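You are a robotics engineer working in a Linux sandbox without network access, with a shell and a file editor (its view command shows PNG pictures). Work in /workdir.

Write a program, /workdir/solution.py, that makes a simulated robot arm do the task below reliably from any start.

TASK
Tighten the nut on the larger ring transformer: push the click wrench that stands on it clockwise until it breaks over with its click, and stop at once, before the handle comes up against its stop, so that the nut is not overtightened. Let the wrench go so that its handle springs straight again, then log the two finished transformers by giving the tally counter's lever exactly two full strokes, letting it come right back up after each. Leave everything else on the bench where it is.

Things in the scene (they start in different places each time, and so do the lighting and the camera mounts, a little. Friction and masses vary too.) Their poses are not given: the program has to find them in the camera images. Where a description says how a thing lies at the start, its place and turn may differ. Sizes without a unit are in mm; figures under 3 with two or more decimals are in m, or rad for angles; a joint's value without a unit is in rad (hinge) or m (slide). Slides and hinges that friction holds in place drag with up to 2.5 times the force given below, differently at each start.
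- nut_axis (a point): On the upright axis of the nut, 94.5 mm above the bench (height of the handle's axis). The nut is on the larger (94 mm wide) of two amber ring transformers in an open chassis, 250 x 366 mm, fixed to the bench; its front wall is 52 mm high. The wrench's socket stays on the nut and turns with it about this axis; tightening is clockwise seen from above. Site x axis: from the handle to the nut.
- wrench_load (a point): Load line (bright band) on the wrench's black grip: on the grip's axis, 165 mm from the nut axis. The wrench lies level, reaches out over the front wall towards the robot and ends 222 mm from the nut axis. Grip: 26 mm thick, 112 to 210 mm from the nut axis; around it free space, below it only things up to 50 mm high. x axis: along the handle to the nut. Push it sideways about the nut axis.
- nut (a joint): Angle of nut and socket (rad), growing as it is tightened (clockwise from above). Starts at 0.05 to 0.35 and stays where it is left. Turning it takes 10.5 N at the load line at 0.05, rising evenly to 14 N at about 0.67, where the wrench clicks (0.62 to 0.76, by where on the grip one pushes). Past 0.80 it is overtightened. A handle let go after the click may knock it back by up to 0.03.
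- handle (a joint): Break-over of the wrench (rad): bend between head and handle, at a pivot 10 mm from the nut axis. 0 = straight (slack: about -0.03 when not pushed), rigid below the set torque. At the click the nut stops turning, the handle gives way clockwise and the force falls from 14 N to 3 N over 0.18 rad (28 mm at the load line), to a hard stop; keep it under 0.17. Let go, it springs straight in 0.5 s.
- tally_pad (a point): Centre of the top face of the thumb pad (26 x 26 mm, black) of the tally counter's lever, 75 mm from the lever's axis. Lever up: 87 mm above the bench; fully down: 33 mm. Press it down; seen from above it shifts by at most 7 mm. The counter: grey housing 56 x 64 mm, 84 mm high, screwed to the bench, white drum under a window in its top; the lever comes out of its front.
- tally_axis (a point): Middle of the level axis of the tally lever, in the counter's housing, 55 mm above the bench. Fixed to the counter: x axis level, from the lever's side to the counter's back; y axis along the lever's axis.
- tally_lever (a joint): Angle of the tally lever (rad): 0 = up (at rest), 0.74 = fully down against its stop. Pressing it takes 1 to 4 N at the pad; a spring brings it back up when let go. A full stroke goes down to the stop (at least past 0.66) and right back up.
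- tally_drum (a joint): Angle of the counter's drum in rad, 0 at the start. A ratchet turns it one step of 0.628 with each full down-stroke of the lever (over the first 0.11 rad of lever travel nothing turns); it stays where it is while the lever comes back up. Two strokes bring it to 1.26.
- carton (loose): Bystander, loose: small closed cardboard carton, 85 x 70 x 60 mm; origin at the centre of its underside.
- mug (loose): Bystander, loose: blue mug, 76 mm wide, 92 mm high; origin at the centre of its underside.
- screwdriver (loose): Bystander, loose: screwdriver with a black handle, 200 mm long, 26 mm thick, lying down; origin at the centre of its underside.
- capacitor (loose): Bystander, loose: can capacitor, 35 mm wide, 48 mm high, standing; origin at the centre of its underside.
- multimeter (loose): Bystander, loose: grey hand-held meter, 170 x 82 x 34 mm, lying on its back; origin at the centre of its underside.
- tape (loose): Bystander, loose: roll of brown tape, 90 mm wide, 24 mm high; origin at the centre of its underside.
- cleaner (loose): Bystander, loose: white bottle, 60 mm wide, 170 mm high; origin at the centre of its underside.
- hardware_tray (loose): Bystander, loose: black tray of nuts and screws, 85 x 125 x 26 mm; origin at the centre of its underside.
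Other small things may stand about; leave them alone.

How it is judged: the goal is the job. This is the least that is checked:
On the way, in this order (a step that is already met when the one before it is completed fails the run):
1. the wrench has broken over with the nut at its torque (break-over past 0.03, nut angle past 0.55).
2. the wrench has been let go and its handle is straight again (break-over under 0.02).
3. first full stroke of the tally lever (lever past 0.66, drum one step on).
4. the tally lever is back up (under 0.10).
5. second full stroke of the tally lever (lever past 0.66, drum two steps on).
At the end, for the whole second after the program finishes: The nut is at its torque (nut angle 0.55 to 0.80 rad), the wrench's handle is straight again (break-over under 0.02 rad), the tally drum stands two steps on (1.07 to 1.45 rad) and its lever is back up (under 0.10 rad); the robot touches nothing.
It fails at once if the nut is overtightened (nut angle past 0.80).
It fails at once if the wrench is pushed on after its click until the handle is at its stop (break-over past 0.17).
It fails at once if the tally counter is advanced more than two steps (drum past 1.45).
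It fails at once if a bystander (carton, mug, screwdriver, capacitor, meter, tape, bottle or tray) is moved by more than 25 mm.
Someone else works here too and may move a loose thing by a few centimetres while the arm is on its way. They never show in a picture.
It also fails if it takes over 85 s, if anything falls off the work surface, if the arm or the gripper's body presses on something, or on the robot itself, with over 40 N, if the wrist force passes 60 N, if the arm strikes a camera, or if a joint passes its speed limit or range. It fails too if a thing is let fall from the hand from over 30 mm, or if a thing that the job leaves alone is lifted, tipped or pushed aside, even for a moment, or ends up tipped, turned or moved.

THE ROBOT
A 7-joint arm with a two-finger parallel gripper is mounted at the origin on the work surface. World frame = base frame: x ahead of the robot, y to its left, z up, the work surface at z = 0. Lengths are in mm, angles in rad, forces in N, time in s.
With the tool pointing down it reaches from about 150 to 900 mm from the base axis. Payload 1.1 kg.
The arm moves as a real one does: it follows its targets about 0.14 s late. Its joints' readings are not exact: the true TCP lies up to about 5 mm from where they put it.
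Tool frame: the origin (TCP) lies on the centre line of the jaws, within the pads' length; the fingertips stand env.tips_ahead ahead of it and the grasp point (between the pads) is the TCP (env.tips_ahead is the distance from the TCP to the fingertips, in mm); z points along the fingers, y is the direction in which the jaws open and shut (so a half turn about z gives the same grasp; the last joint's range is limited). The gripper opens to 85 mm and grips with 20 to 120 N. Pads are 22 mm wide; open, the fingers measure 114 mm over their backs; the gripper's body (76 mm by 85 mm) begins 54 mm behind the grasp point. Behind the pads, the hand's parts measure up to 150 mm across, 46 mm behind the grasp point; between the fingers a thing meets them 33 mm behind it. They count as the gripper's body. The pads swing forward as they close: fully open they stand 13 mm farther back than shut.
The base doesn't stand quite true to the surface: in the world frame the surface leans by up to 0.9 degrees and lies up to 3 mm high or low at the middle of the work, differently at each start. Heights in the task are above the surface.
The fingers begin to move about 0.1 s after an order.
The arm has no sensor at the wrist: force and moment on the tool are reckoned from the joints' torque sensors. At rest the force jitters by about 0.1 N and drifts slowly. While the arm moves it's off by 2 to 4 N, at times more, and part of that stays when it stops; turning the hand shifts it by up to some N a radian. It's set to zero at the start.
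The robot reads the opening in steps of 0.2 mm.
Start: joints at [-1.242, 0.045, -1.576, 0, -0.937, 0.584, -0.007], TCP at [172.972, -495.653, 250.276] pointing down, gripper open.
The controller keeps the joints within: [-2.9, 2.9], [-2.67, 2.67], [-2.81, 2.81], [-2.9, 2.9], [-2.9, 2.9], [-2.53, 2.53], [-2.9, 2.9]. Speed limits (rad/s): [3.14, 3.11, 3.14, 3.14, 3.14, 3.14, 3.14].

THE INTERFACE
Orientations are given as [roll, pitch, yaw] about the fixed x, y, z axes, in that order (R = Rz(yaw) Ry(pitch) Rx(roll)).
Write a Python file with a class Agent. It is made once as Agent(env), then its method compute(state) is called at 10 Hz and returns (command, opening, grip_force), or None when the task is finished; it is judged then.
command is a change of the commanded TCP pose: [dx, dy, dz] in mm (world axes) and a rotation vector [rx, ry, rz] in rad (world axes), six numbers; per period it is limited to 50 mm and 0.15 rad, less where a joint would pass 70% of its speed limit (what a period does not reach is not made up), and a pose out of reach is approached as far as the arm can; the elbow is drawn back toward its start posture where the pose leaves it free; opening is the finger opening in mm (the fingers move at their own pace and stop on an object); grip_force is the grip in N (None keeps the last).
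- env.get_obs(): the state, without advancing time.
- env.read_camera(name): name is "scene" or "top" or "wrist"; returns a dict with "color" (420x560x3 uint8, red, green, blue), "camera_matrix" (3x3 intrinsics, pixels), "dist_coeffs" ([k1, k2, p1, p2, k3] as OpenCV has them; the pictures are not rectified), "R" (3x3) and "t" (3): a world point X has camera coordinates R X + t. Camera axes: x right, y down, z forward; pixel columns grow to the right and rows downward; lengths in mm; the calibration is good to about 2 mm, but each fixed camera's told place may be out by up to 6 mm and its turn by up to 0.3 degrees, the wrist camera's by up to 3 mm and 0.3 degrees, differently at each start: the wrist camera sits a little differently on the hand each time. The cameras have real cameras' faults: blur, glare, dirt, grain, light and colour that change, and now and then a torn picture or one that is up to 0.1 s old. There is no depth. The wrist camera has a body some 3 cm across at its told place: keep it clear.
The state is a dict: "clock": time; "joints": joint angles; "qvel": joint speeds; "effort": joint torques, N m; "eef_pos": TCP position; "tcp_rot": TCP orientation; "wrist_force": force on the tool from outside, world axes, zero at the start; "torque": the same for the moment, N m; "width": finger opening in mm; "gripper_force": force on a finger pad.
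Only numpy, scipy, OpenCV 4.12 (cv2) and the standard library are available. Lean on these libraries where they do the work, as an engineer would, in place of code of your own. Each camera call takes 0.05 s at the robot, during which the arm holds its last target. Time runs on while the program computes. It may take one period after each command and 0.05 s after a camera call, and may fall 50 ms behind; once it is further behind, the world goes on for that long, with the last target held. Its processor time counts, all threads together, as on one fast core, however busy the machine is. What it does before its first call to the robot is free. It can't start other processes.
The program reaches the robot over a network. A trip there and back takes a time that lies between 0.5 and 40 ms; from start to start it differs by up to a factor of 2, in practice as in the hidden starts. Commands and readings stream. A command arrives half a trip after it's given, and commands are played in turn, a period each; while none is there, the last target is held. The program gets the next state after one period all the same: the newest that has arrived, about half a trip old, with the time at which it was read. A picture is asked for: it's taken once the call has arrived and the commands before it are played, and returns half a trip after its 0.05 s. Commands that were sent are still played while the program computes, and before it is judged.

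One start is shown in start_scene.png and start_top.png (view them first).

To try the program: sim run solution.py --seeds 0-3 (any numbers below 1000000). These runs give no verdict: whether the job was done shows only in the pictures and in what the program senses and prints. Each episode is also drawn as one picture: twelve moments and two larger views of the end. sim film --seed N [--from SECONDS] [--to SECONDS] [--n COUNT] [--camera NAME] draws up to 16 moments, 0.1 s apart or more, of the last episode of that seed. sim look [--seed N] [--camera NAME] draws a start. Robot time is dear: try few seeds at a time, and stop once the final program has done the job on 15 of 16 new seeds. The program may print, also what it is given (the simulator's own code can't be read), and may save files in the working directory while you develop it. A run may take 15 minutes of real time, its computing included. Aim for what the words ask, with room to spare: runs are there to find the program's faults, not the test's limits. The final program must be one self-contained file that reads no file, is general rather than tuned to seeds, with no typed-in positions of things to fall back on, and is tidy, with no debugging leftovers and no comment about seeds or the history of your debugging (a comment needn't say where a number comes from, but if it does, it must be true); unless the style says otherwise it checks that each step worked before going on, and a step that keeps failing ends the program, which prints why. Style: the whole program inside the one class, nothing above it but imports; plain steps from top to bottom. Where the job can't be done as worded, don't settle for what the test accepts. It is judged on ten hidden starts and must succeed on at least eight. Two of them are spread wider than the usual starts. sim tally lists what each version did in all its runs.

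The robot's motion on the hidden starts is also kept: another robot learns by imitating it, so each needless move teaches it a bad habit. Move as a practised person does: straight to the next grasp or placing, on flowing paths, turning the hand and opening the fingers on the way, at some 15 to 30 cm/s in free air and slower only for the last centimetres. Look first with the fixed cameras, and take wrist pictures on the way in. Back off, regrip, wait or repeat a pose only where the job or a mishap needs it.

View /workdir/start_scene.png

View /workdir/start_top.png

```bash
cd /workdir; ls -la; sim --help; sim run --help; sim look --help; sim film --help; nproc; python3 -c "import cv2,scipy,numpy;print(cv2.__version__,scipy.__version__,numpy.__version__)"
```

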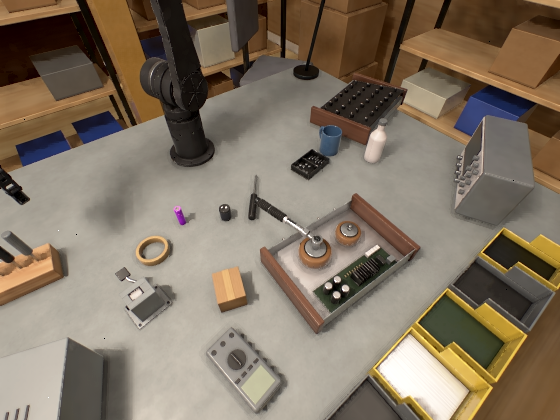

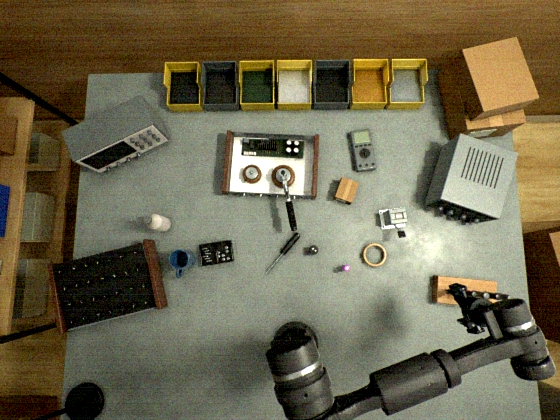

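```text
total 780
drwxr-xr-x  3 agent agent   4096 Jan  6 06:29 .
drwxr-xr-x 23 root  root    4096 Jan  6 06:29 ..
drwxr-xr-x  2 agent agent   4096 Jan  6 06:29 pics
-rw-r--r--  1 agent agent 312325 Jan  1  1970 start_scene.png
-rw-r--r--  1 agent agent 469650 Jan  1  1970 start_top.png
usage: sim [-h] {run,look,film,tally} ...

positional arguments:
  {run,look,film,tally}

options:
  -h, --help            show this help message and exit
usage: sim run [-h] [--seeds SEEDS] [--film] program

positional arguments:
  program

options:
  -h, --help     show this help message and exit
  --seeds SEEDS
  --film
usage: sim look [-h] [--seed SEED] [--camera CAMERA]

options:
  -h, --help       show this help message and exit
  --seed SEED
  --camera CAMERA
usage: sim film [-h] [--seed SEED] [--from START] [--to STOP] [--n N]
                [--camera CAMERA]

options:
  -h, --help       show this help message and exit
  --seed SEED
  --from START
  --to STOP
  --n N
  --camera CAMERA
4
4.12.0 1.16.1 2.3.5
```

```bash
cd /workdir; ls pics; time sim look --seed 1; sim look --seed 1 --camera top; sim look --seed 1 --camera wrist; ls -la pics; sim tally
```

```bash
cd /workdir; python3 -c "
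import cv2
a=cv2.imread('start_scene.png');b=cv2.imread('start_top.png')
cv2.imwrite('/tmp/a.png',np:=cv2.vconcat([cv2.resize(a[160:350,100:430],None,fx=4,fy=4,interpolation=cv2.INTER_CUBIC),cv2.resize(b[110:300,150:480],None,fx=4,fy=4,interpolation=cv2.INTER_CUBIC)]))"
```

View /tmp/a.png

```text
picture: /workdir/pics/look_1.png
picture: /workdir/pics/look_2.png
picture: /workdir/pics/look_3.png
total 920
drwxr-xr-x 2 agent agent   4096 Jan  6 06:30 .
drwxr-xr-x 3 agent agent   4096 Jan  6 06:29 ..
-rw-r--r-- 1 agent agent 320030 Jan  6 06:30 look_1.png
-rw-r--r-- 1 agent agent 321548 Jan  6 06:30 look_2.png
-rw-r--r-- 1 agent agent 283569 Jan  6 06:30 look_3.png
no runs yet

real	0m7.766s
user	0m0.048s
sys	0m0.008s
```

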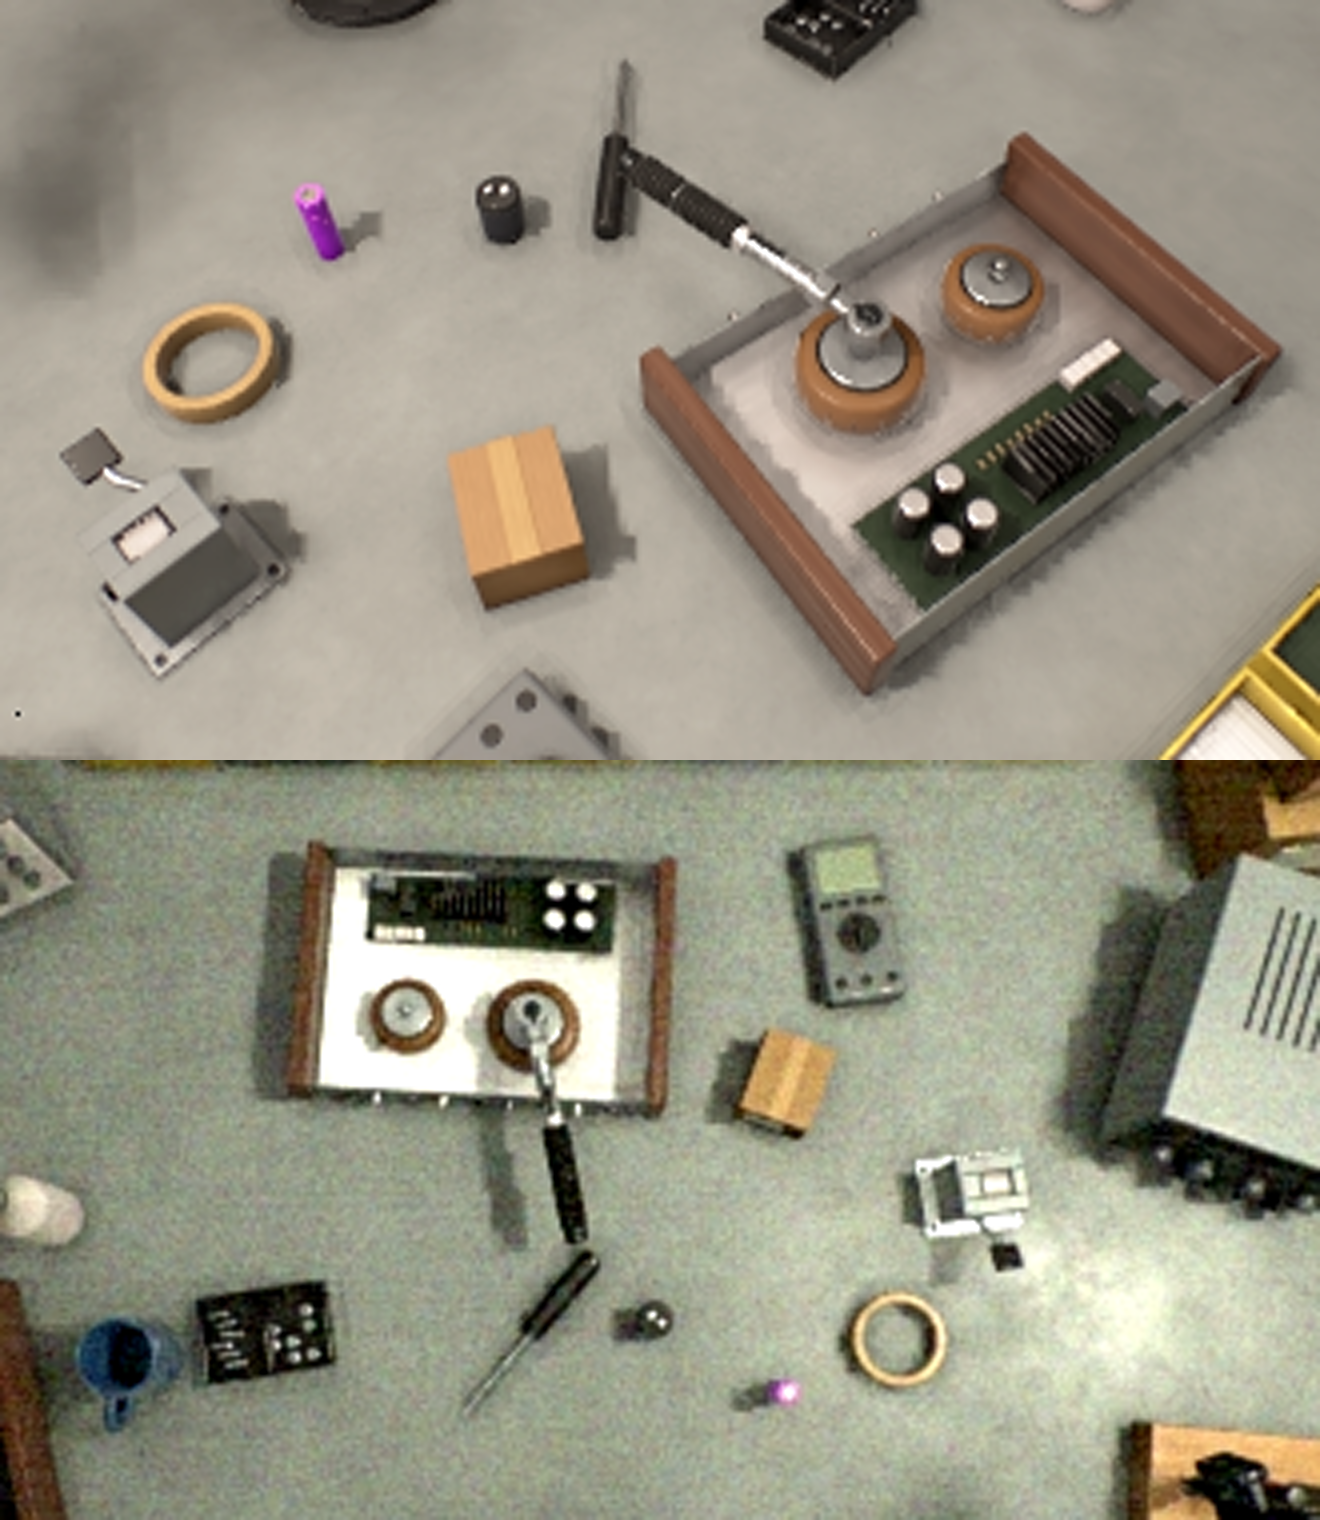

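```bash
cd /workdir; mkdir -p data dev; cat > dev/snap.py <<'E'
import numpy as np, pickle, time, os
class Agent:
    def __init__(s, env):
        s.env=env
    def compute(s, st):
        d={'state':st,'tips':s.env.tips_ahead}
        for n in ['scene','top','wrist']:
            d[n]=[s.env.read_camera(n) for _ in range(2)]
        fn='/workdir/data/snap_%d.pkl'%time.time_ns()
        pickle.dump(d,open(fn,'wb'))
        print(fn, st, s.env.tips_ahead, [a for a in dir(s.env) if a[0]!='_'])
        for n in ['scene','top','wrist']:
            c=d[n][0]; print(n,{k:v for k,v in c.items() if k!='color'}, -c['R'].T@c['t'])
        return None
E
time sim run dev/snap.py --seeds 0-1; ls data pics
```

```bash
cd /workdir; python3 -c "
import cv2
cv2.imwrite('/tmp/a.png',cv2.hconcat([cv2.imread('pics/look_%d.png'%i) for i in (1,2,3)]))"
```

View /tmp/a.png

```text
seed 0: ran (1.69 s)
  peaks (forces smoothed over 0.04 s; joint_speed as a share of its limit): {'wrist_N': 0.03, 'joint_speed': 0.0}
  printed:
    /workdir/data/snap_1799217029105992873.pkl {'clock': 0.0, 'joints': array([-1.24250182e+00,  4.51964796e-02, -1.57653403e+00,  7.87283243e-05,
           -9.36933369e-01,  5.84390656e-01, -7.49319325e-03]), 'qvel': array([-1.19858720e-03, -5.12849658e-04, -9.64788275e-04,  9.51357008e-05,
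            1.06478092e-04,  1.20395620e-03, -1.45063061e-05]), 'effort': array([-7.92412411e-02, -2.93320507e+01,  2.14070431e+01, -6.95683709e-01,
            1.54545769e+00,  1.71706327e-03,  5.08835105e-03]), 'eef_pos': array([ 172.88040059, -495.29208172,  249.58980433]), 'tcp_rot': array([-3.14150308e+00,  1.46125160e-03, -1.23501251e+00]), 'wrist_force': array([0., 0., 0.]), 'torque': array([-0.00243556, -0.00157541, -0.00366347]), 'gripper_force': 0.0, 'width': 85.41} 19.0 ['Unreachable', 'get_obs', 'read_camera', 'tips_ahead']
    scene {'camera_matrix': array([[290.65555556,   0.        , 279.5       ],
           [  0.        , 290.65555556, 209.5       ],
           [  0.        ,   0.        ,   1.        ]]), 'dist_coeffs': array([ 0.001 , -0.0002,  0.    ,  0.    ,  0.    ]), 'R': array([[ 0.63921087,  0.76895893,  0.01056501],
           [ 0.59725381, -0.48772984, -0.63671618],
           [-0.48445572,  0.4133059 , -0.77102587]]), 't': array([-349.00589751, -229.91210324, 1155.98032601])} [ 920.42552837 -321.53727457  748.5892289 ]
    top {'camera_matrix': array([[341.34625,   0.     , 278.51125],
           [  0.     , 340.92625, 211.2325 ],
           [  0.     ,   0.     ,   1.     ]]), 'dist_coeffs': array([-5.351e-02,  6.217e-02,  3.000e-05,  8.800e-04, -2.040e-02]), 'R': array([[ 0.0109834 , -0.99990854, -0.00789169],
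           [-0.98919553, -0.00971122, -0.14628016],
           [ 0.14619015,  0.00941307, -0.98921172]]), 't': array([  36.55814336,  515.05934856, 1278.44460961])} [ 322.19686947   29.52256031 1340.28386768]
    wrist {'camera_matrix': array([[342.04625,   0.     , 281.25   ],
           [  0.     , 341.6525 , 212.81625],
           [  0.     ,   0.     ,   1.     ]]), 'dist_coeffs': array([-0.05466,  0.06127, -0.00058,  0.00097, -0.02018]), 'R': array([[-0.94422344, -0.32930252, -0.00139373],
           [-0.31403525,  0.89915693,  0.30479285],
           [-0.09911587,  0.28823023, -0.95241765]]), 't': array([ 23.10163703, 460.71484171, 538.18189629])} [ 219.83617687 -561.76780798  372.18354311]
seed 1: ran (1.7 s)
  peaks (forces smoothed over 0.04 s; joint_speed as a share of its limit): {'wrist_N': 0.02, 'joint_speed': 0.0}
  printed:
    /workdir/data/snap_1799217026700610489.pkl {'clock': 0.0, 'joints': array([-1.24250578e+00,  4.52032724e-02, -1.57653955e+00,  6.74669294e-05,
           -9.36931471e-01,  5.84400700e-01, -7.50181085e-03]), 'qvel': array([-9.89933887e-04, -8.51287719e-05,  1.46625142e-03,  1.04649729e-03,
            2.03100374e-04,  5.28108141e-04,  6.69527022e-04]), 'effort': array([ 2.69624446e-01, -2.94989216e+01,  2.13836717e+01, -6.26623565e-01,
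            1.52823570e+00,  1.16706318e-02,  5.02078399e-03]), 'eef_pos': array([ 172.87276462, -495.28981974,  249.5836702 ]), 'tcp_rot': array([-3.14151416e+00,  1.48179818e-03, -1.23500730e+00]), 'wrist_force': array([0., 0., 0.]), 'torque': array([ 0.00361514, -0.00827128,  0.00244714]), 'gripper_force': 0.0, 'width': 85.41} 19.0 ['Unreachable', 'get_obs', 'read_camera', 'tips_ahead']
    scene {'camera_matrix': array([[290.65555556,   0.        , 279.5       ],
           [  0.        , 290.65555556, 209.5       ],
           [  0.        ,   0.        ,   1.        ]]), 'dist_coeffs': array([ 0.001 , -0.0002,  0.    ,  0.    ,  0.    ]), 'R': array([[ 0.66609461,  0.74560336, -0.01983965],
           [ 0.58827257, -0.54152167, -0.60057445],
           [-0.45853392,  0.38836828, -0.79932267]]), 't': array([-374.66885226, -249.39875812, 1128.33945815])} [ 913.66126654 -293.91173164  744.69148394]
    top {'camera_matrix': array([[341.34625,   0.     , 278.51125],
           [  0.     , 340.92625, 211.2325 ],
           [  0.     ,   0.     ,   1.     ]]), 'dist_coeffs': array([-5.351e-02,  6.217e-02,  3.000e-05,  8.800e-04, -2.040e-02]), 'R': array([[ 0.01450019, -0.99959685,  0.02441088],
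           [-0.99024271, -0.01773993, -0.13821966],
           [ 0.13859699, -0.02216848, -0.99010072]]), 't': array([  25.29014984,  518.09562974, 1263.1422285 ])} [ 337.60599924   62.47288152 1321.63167752]
    wrist {'camera_matrix': array([[342.04625,   0.     , 281.25   ],
           [  0.     , 341.6525 , 212.81625],
           [  0.     ,   0.     ,   1.     ]]), 'dist_coeffs': array([-0.05466,  0.06127, -0.00058,  0.00097, -0.02018]), 'R': array([[-0.9442261 , -0.32929492, -0.00138677],
           [-0.31402594,  0.89915997,  0.30479345],
           [-0.09912   ,  0.28822941, -0.95241747]]), 't': array([ 23.09948309, 460.7152469 , 538.18381712])} [ 219.83245749 -561.77057252  372.18471267]
2 run
data:
snap_1799217026700610489.pkl
snap_1799217029105992873.pkl

pics:
look_1.png
look_2.png
look_3.png

real	0m10.335s
user	0m0.038s
sys	0m0.004s
```

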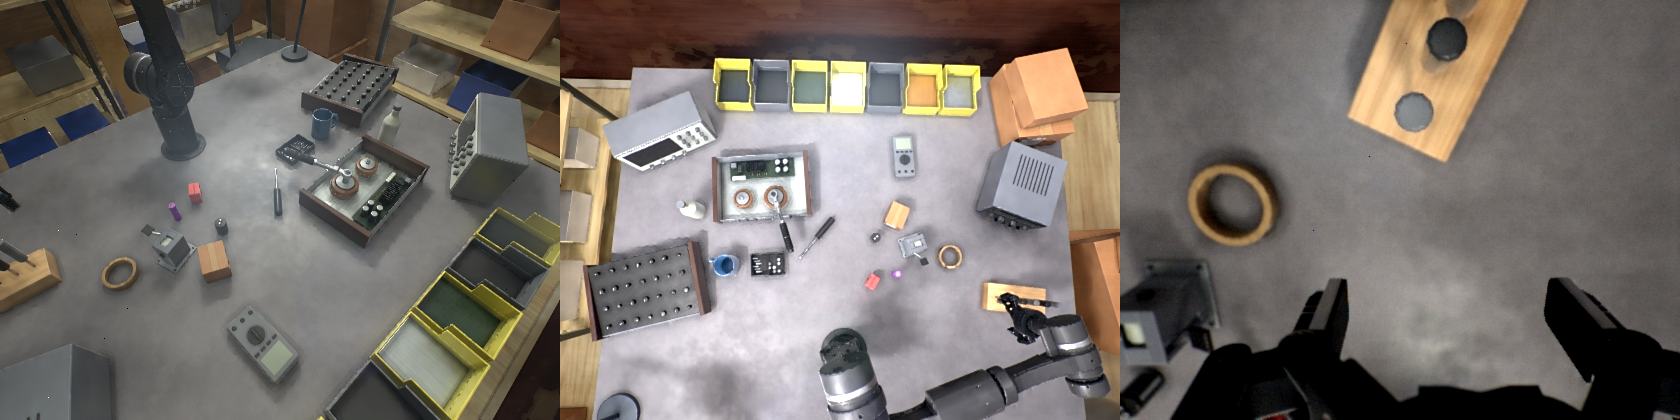

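```bash
cd /workdir; cat > dev/snap.py <<'E'
import numpy as np, pickle, time, os
class Agent:
    def __init__(s, env):
        s.env=env
    def compute(s, st):
        d={'state':st}
        for n in ['scene','top']:
            d[n]=[s.env.read_camera(n) for _ in range(2)]
        fn='/workdir/data/snap_%d.pkl'%time.time_ns()
        pickle.dump(d,open(fn,'wb'))
        print(fn)
        return None
E
mv data/snap_1799217029105992873.pkl data/s0.pkl; mv data/snap_1799217026700610489.pkl data/s1.pkl
cat > dev/rename.py <<'E'
import sys,re,os
pre=sys.argv[1]
for l in sys.stdin:
    m=re.match(r'seed (\d+)',l)
    if m: s=m.group(1)
    m=re.search(r'(/workdir/data/\w+_\d{12,}\.pkl)',l)
    if m: os.rename(m.group(1),'/workdir/data/%s%s.pkl'%(pre,s))
    else: print(l,end='')
E
sim run dev/snap.py --seeds 2-31 | python3 dev/rename.py s | grep seed | head -40; ls data
cat > dev/ortho.py <<'E'
import cv2,numpy as np,pickle
def proj(c,P):
    X=P@c['R'].T+c['t']; x=X[...,:2]/X[...,2:]; r=(x**2).sum(-1,keepdims=True); k=c['dist_coeffs']
    xd=x*(1+k[0]*r+k[1]*r*r+k[4]*r**3)
    xd=xd+np.stack([2*k[2]*x[...,0]*x[...,1]+k[3]*(r[...,0]+2*x[...,0]**2),k[2]*(r[...,0]+2*x[...,1]**2)+2*k[3]*x[...,0]*x[...,1]],-1)
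    K=c['camera_matrix']; return xd*[K[0,0],K[1,1]]+[K[0,2],K[1,2]]
def ortho(c,z,x0=150,x1=850,y0=-500,y1=500,res=2):
    X,Y=np.meshgrid(np.arange(x1,x0,-res),np.arange(y1,y0,-res),indexing='ij')
    uv=proj(c,np.stack([X,Y,np.full(X.shape,z)],-1).astype(float)).astype(np.float32)
    return cv2.remap(c['color'],uv[...,0],uv[...,1],cv2.INTER_CUBIC)[...,::-1].copy()
def load(n): return pickle.load(open('/workdir/data/%s.pkl'%n,'rb'))
def grid(ims,n):
    ims=list(ims)
    while len(ims)%n: ims.append(np.zeros_like(ims[0]))
    return cv2.vconcat([cv2.hconcat(ims[i:i+n]) for i in range(0,len(ims),n)])
E
cd dev; python3 -c "
from ortho import *
for k in range(2):
  for cam in ['top','scene']:
    cv2.imwrite('/tmp/%s%d.png'%(cam,k),grid([ortho(load('s%d'%i)[cam][0],87) for i in range(16*k,16*k+16)],4))
"
```

View /tmp/top0.png

View /tmp/scene0.png

View /tmp/top1.png

View /tmp/scene1.png

```text
seed 2: ran (1.54 s)
seed 3: ran (1.54 s)
seed 4: ran (1.57 s)
seed 5: ran (1.56 s)
seed 6: ran (1.57 s)
seed 7: ran (1.55 s)
seed 8: ran (1.56 s)
seed 9: ran (1.54 s)
seed 10: ran (1.55 s)
seed 11: ran (1.57 s)
seed 12: ran (1.55 s)
seed 13: ran (1.57 s)
seed 14: ran (1.54 s)
seed 15: ran (1.54 s)
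seed 16: ran (1.57 s)
seed 17: ran (1.54 s)
seed 18: ran (1.57 s)
seed 19: ran (1.56 s)
seed 20: ran (1.54 s)
seed 21: ran (1.55 s)
seed 22: ran (1.57 s)
seed 23: ran (1.55 s)
seed 24: ran (1.54 s)
seed 25: ran (1.57 s)
seed 26: ran (1.57 s)
seed 27: ran (1.57 s)
seed 28: ran (1.56 s)
seed 29: ran (1.56 s)
seed 30: ran (1.56 s)
seed 31: ran (1.57 s)
s0.pkl
s1.pkl
s10.pkl
s11.pkl
s12.pkl
s13.pkl
s14.pkl
s15.pkl
s16.pkl
s17.pkl
s18.pkl
s19.pkl
s2.pkl
s20.pkl
s21.pkl
s22.pkl
s23.pkl
s24.pkl
s25.pkl
s26.pkl
s27.pkl
s28.pkl
s29.pkl
s3.pkl
s30.pkl
s31.pkl
s4.pkl
s5.pkl
s6.pkl
s7.pkl
s8.pkl
s9.pkl
```

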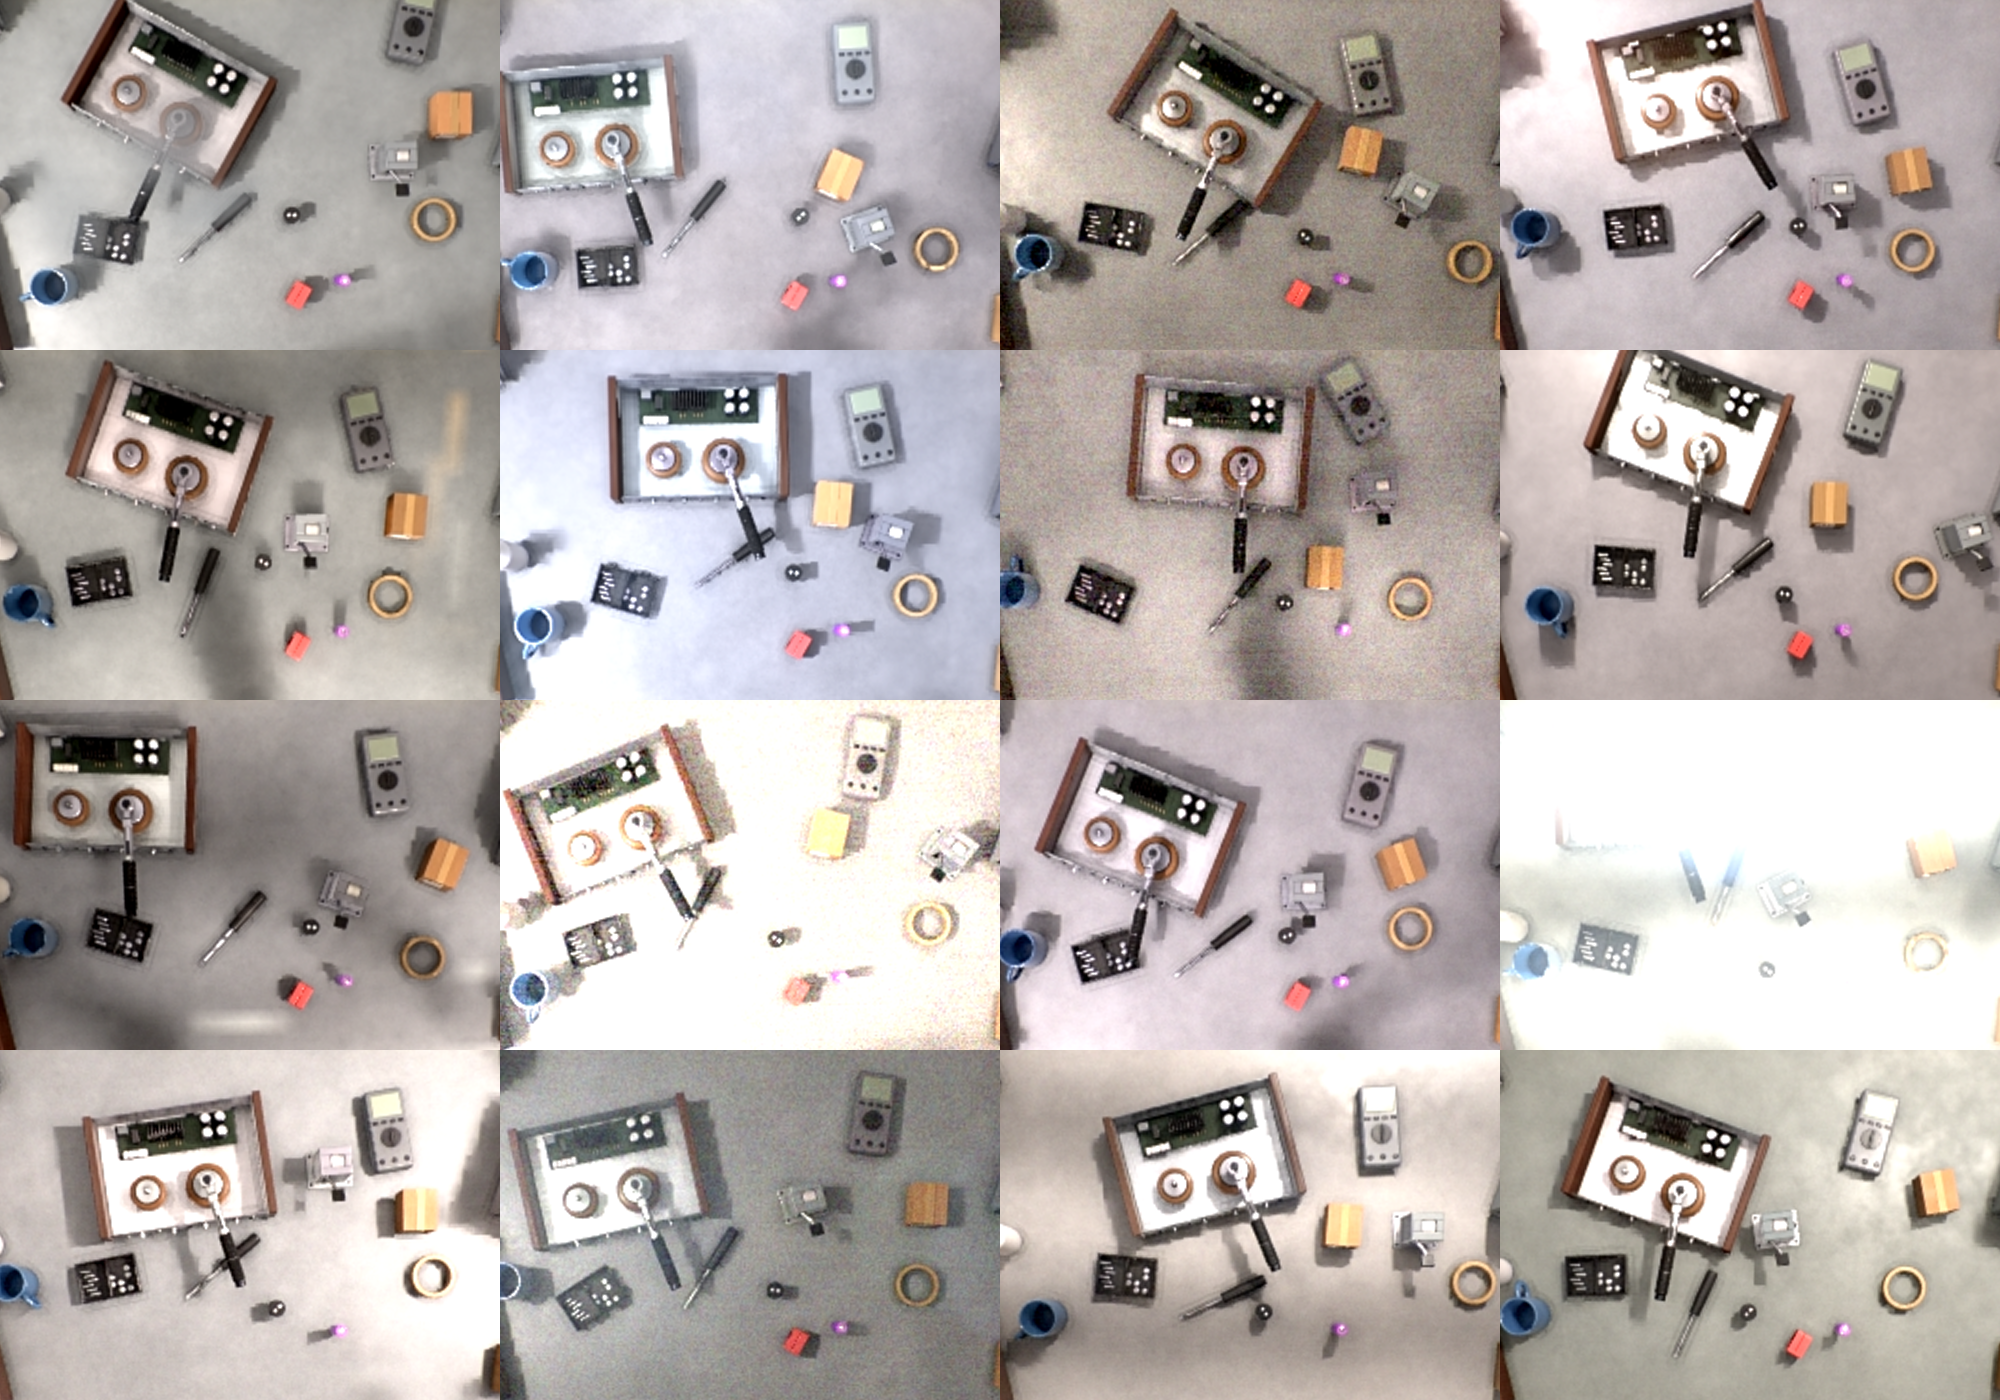

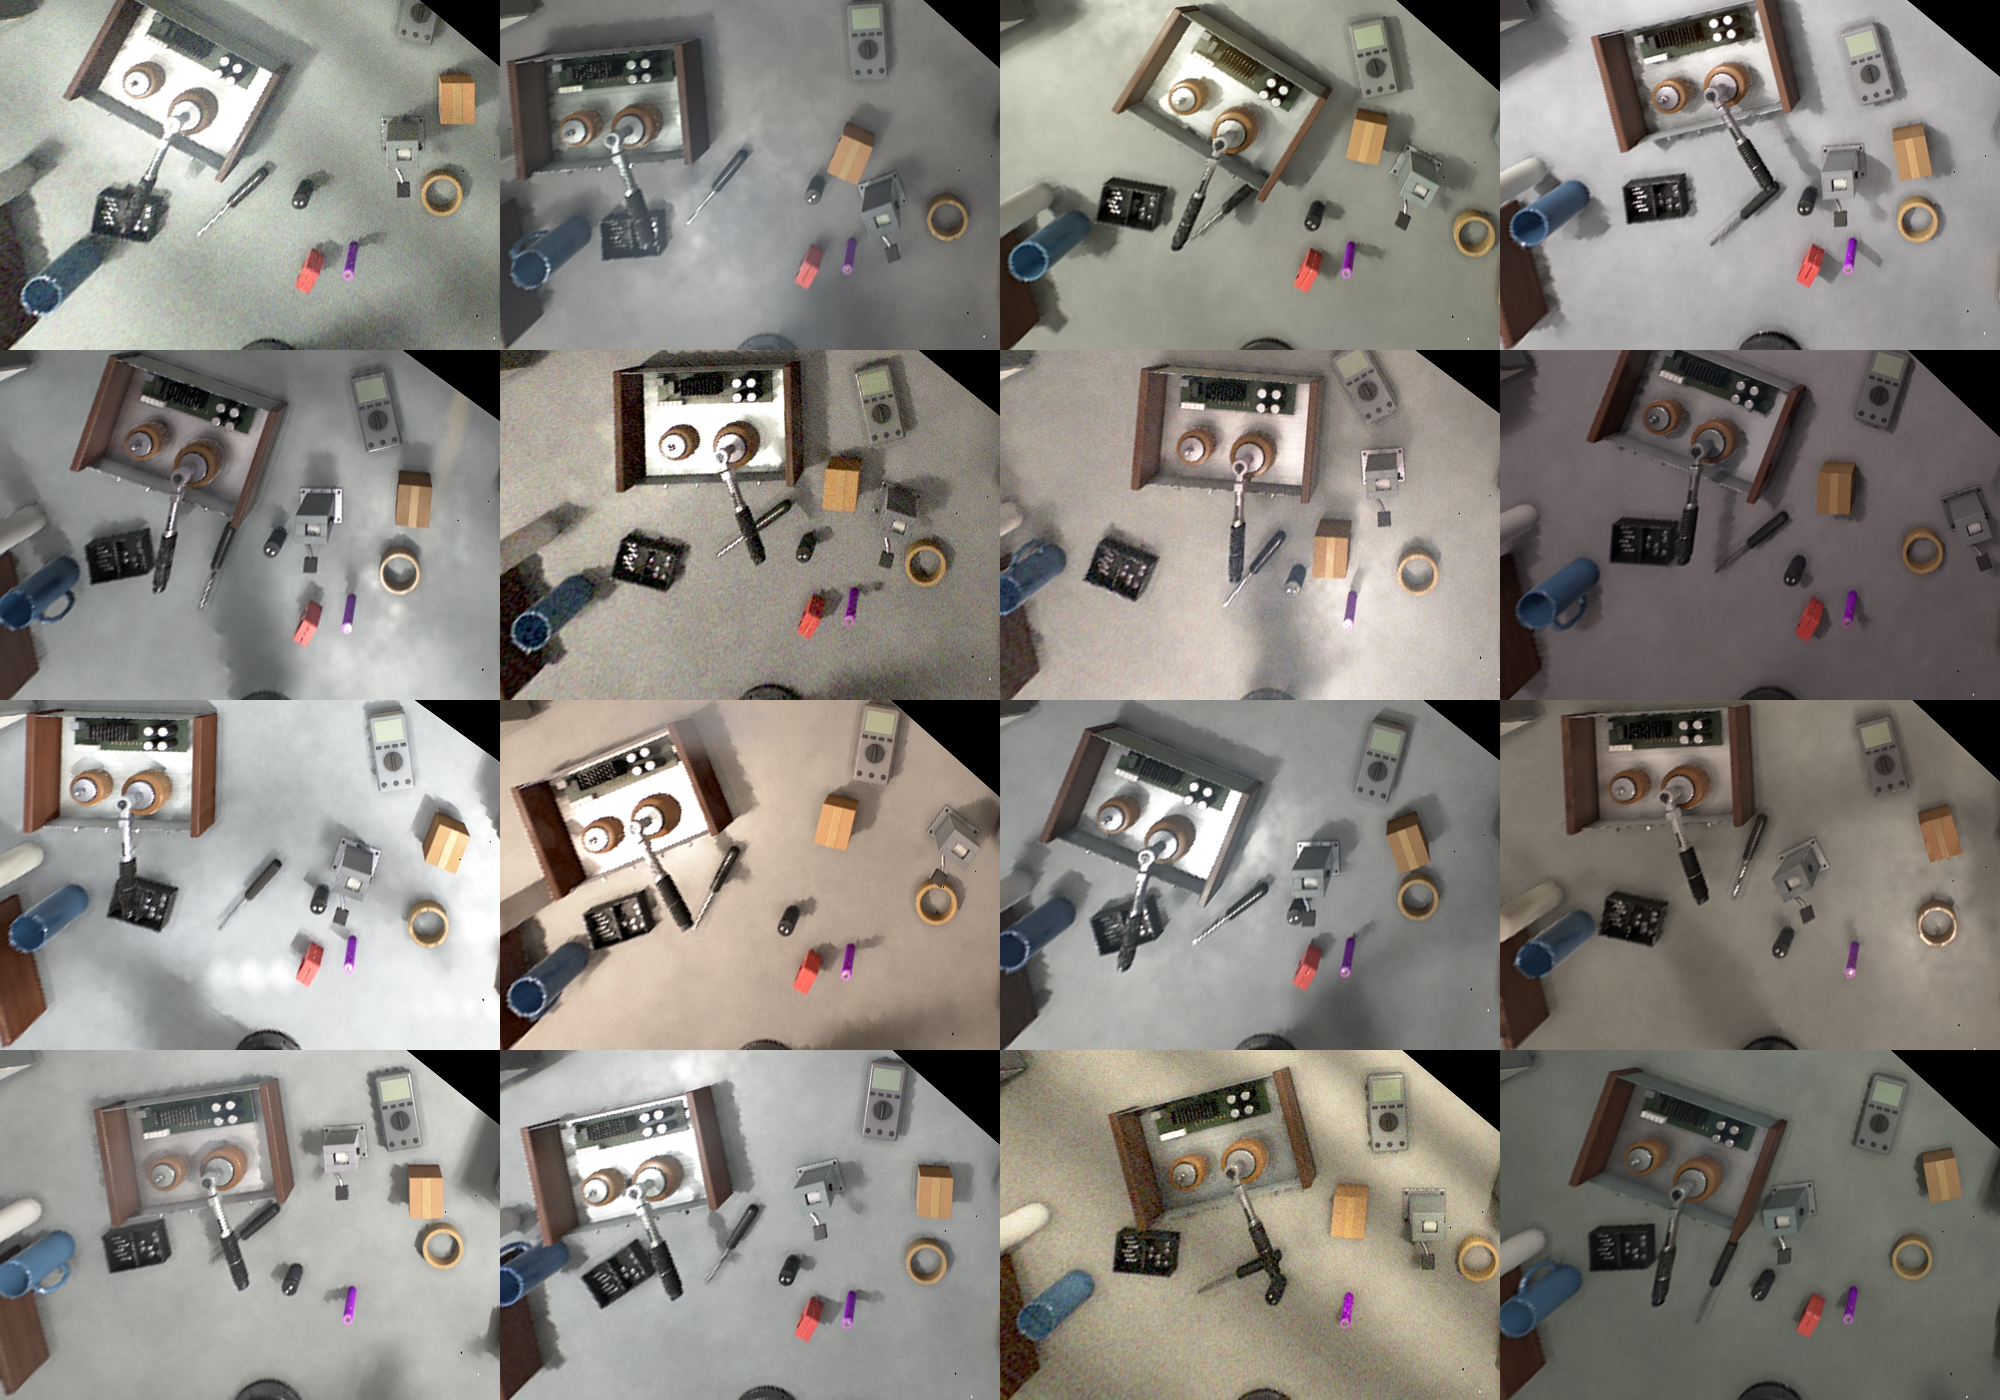

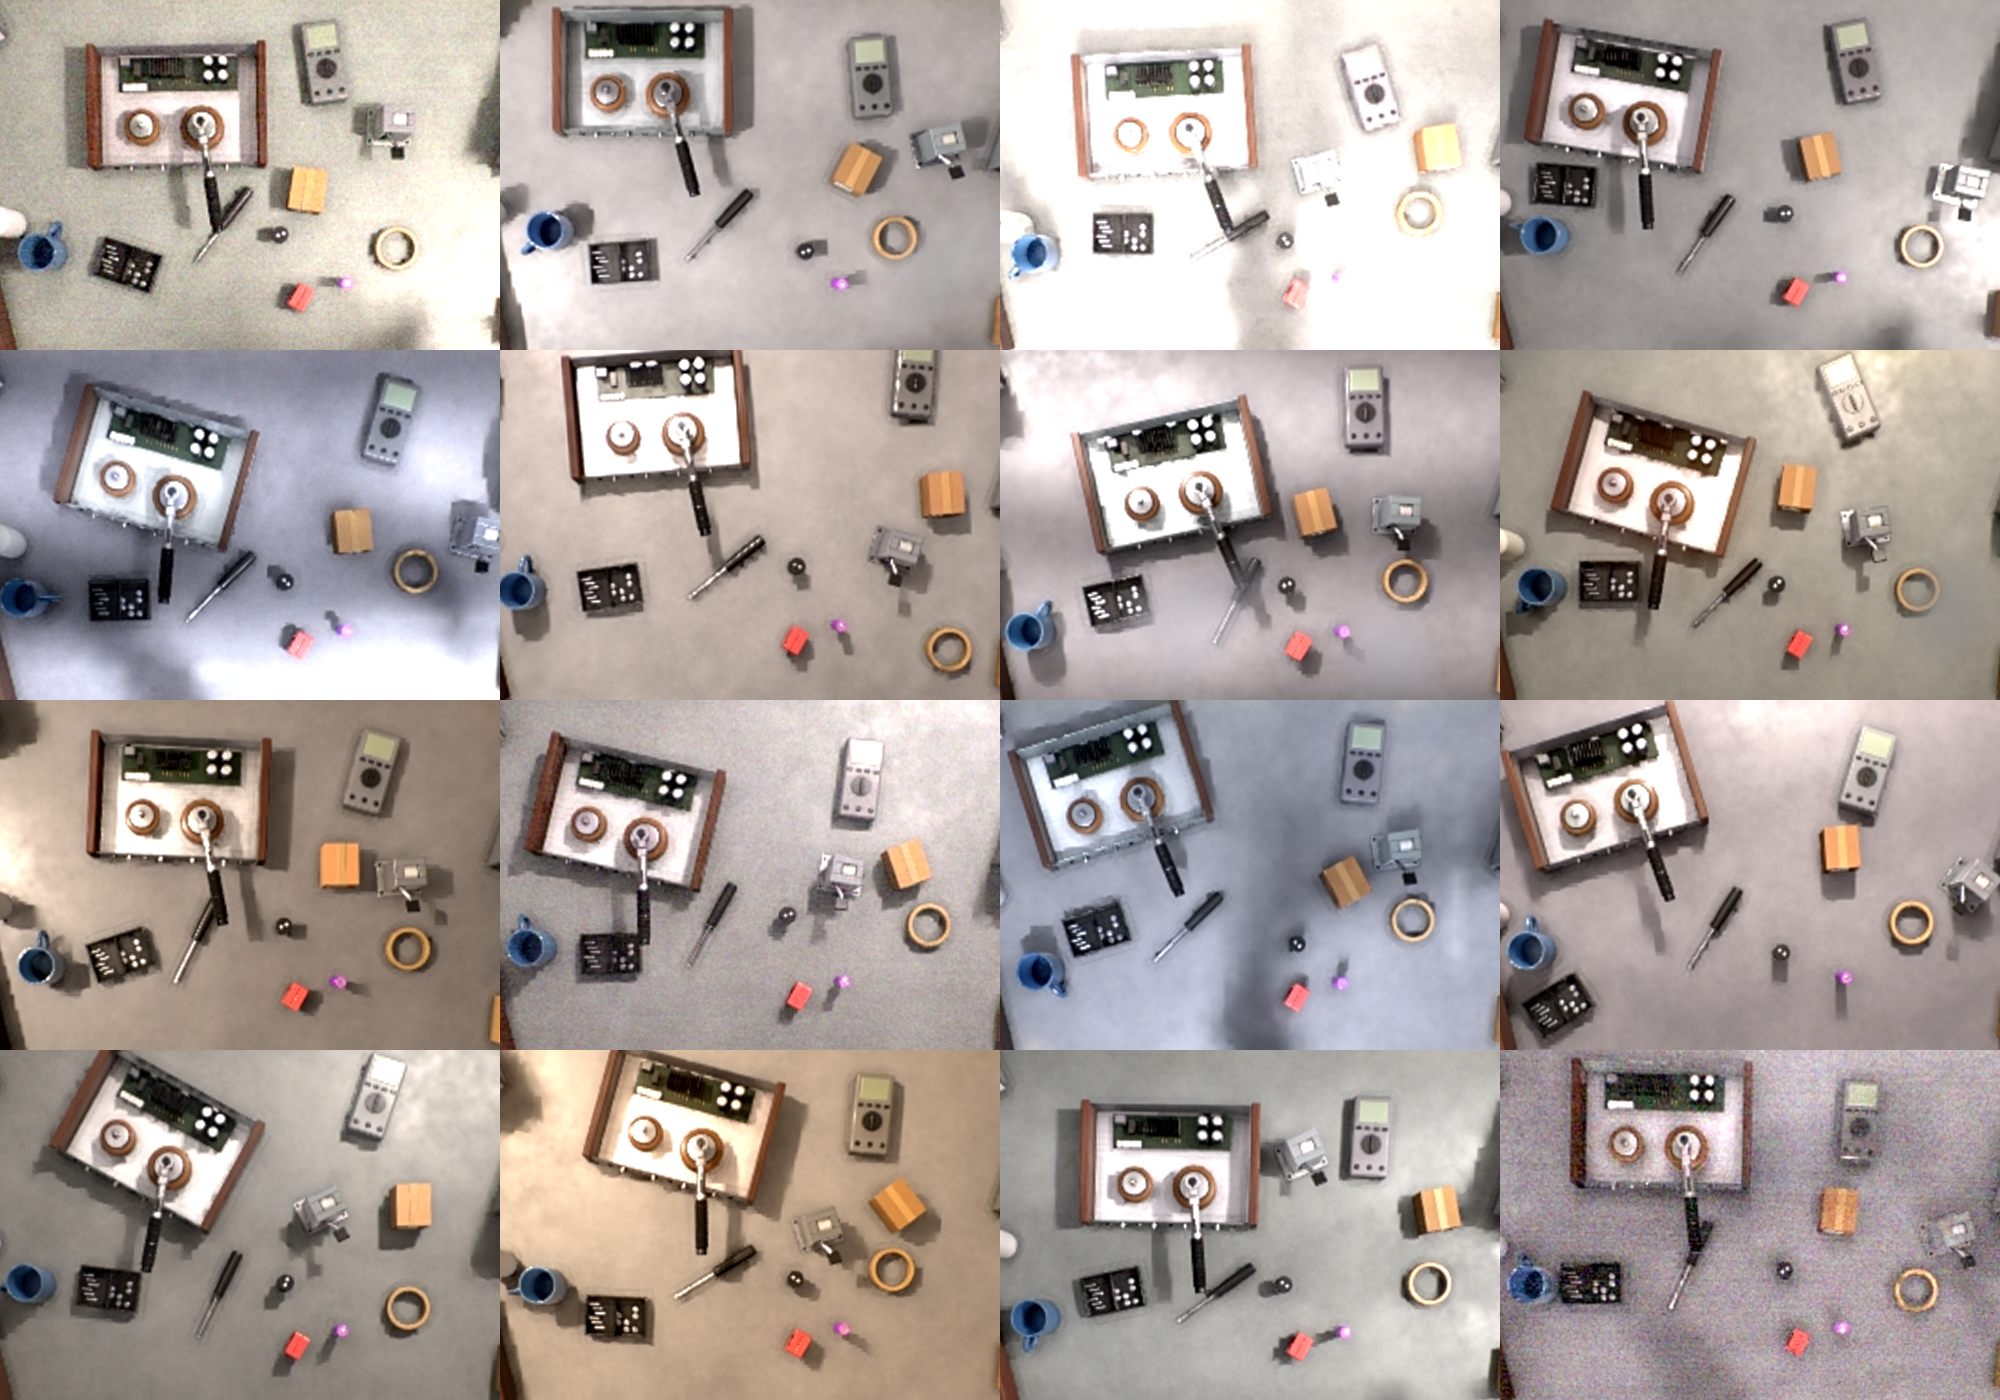

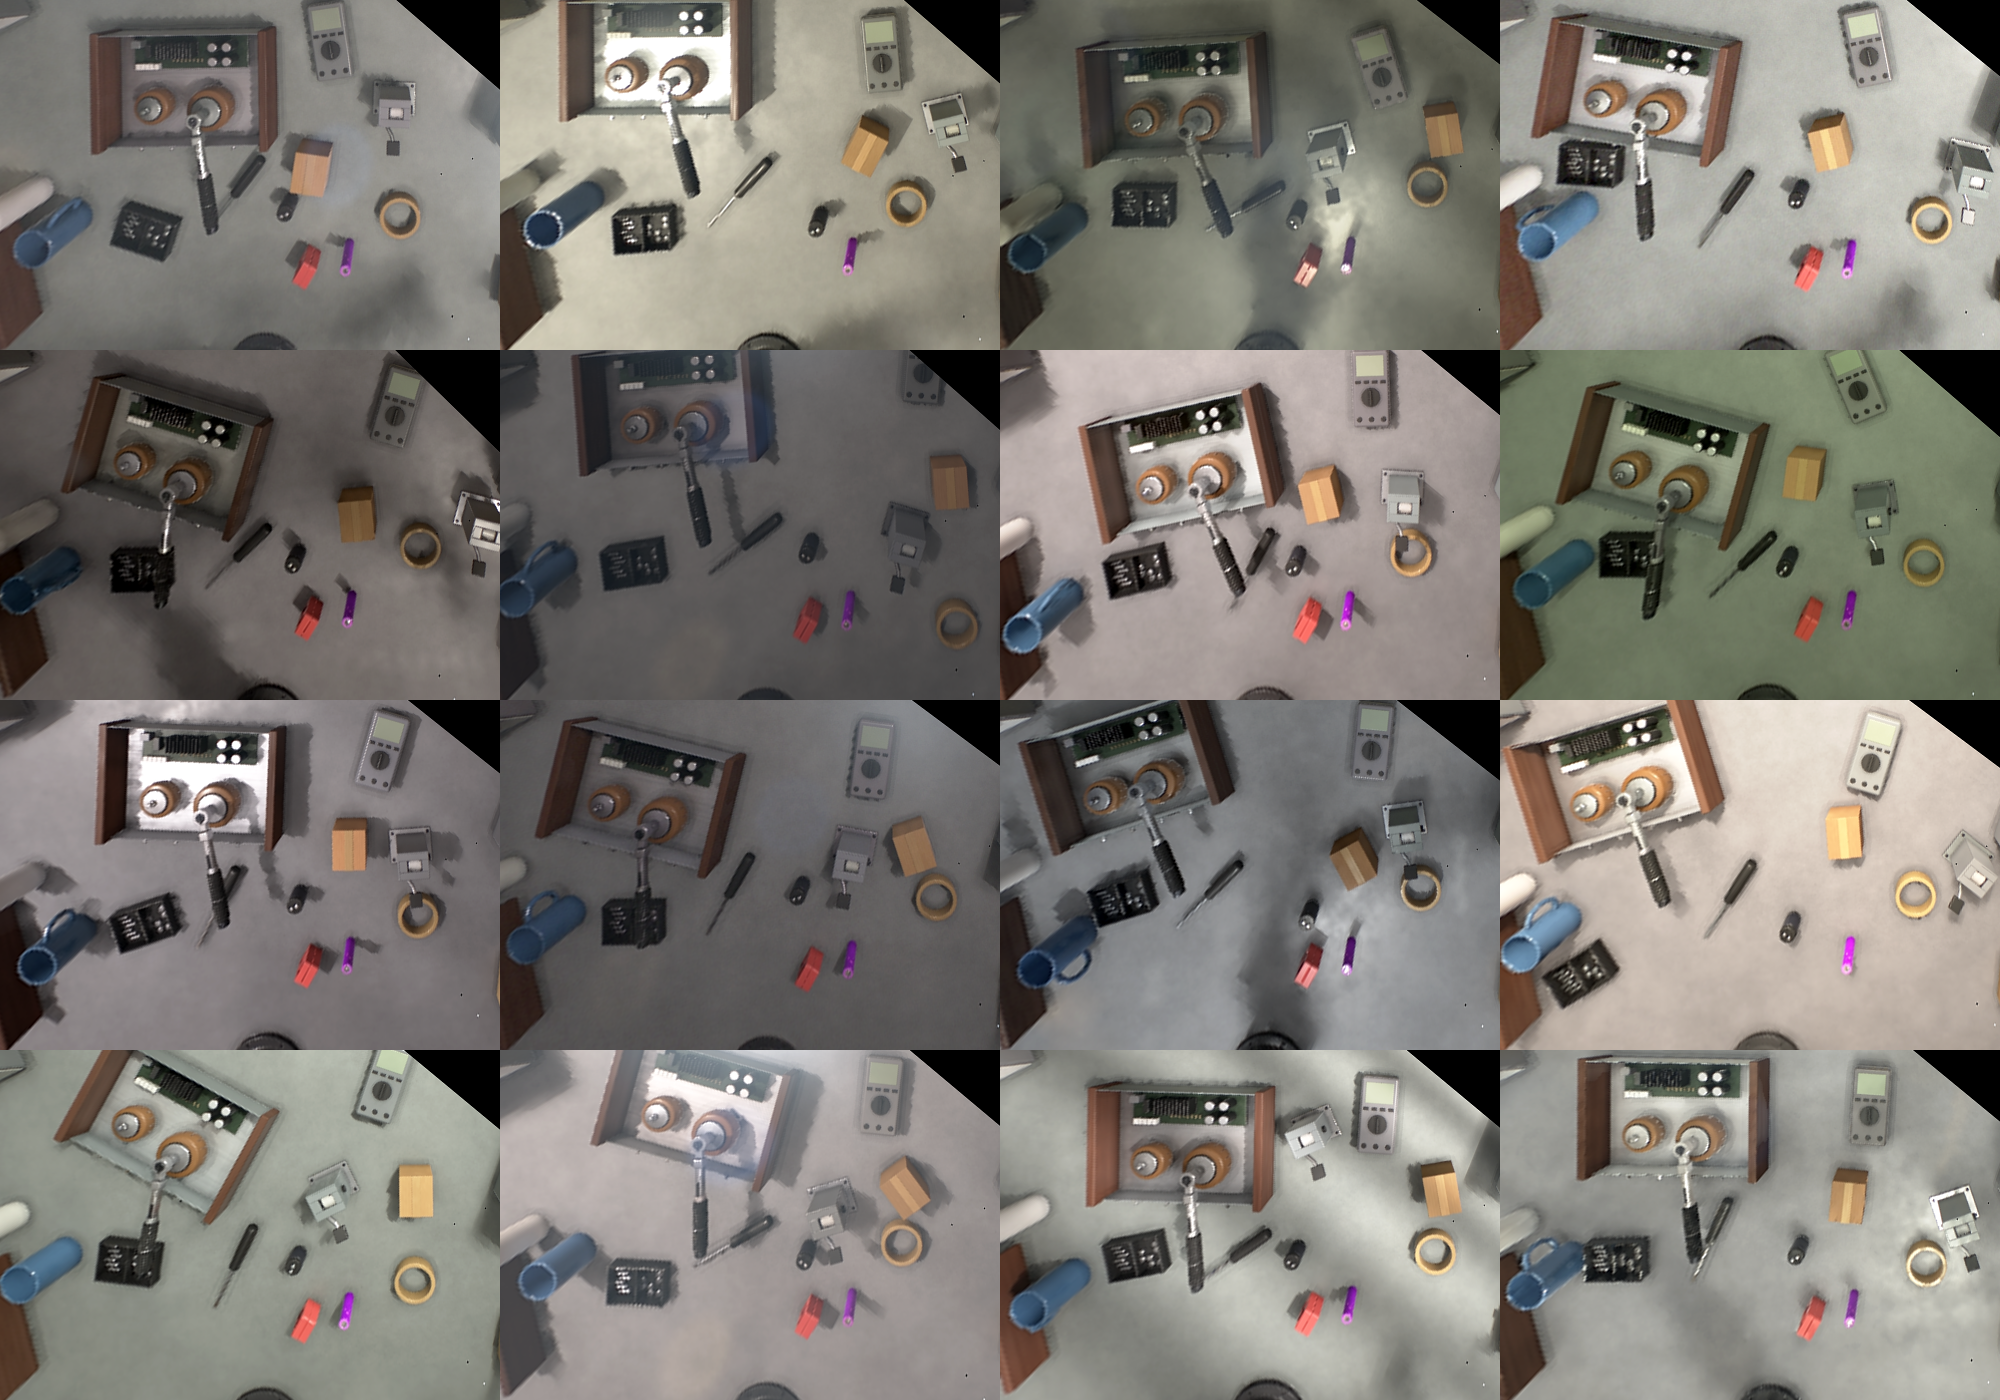

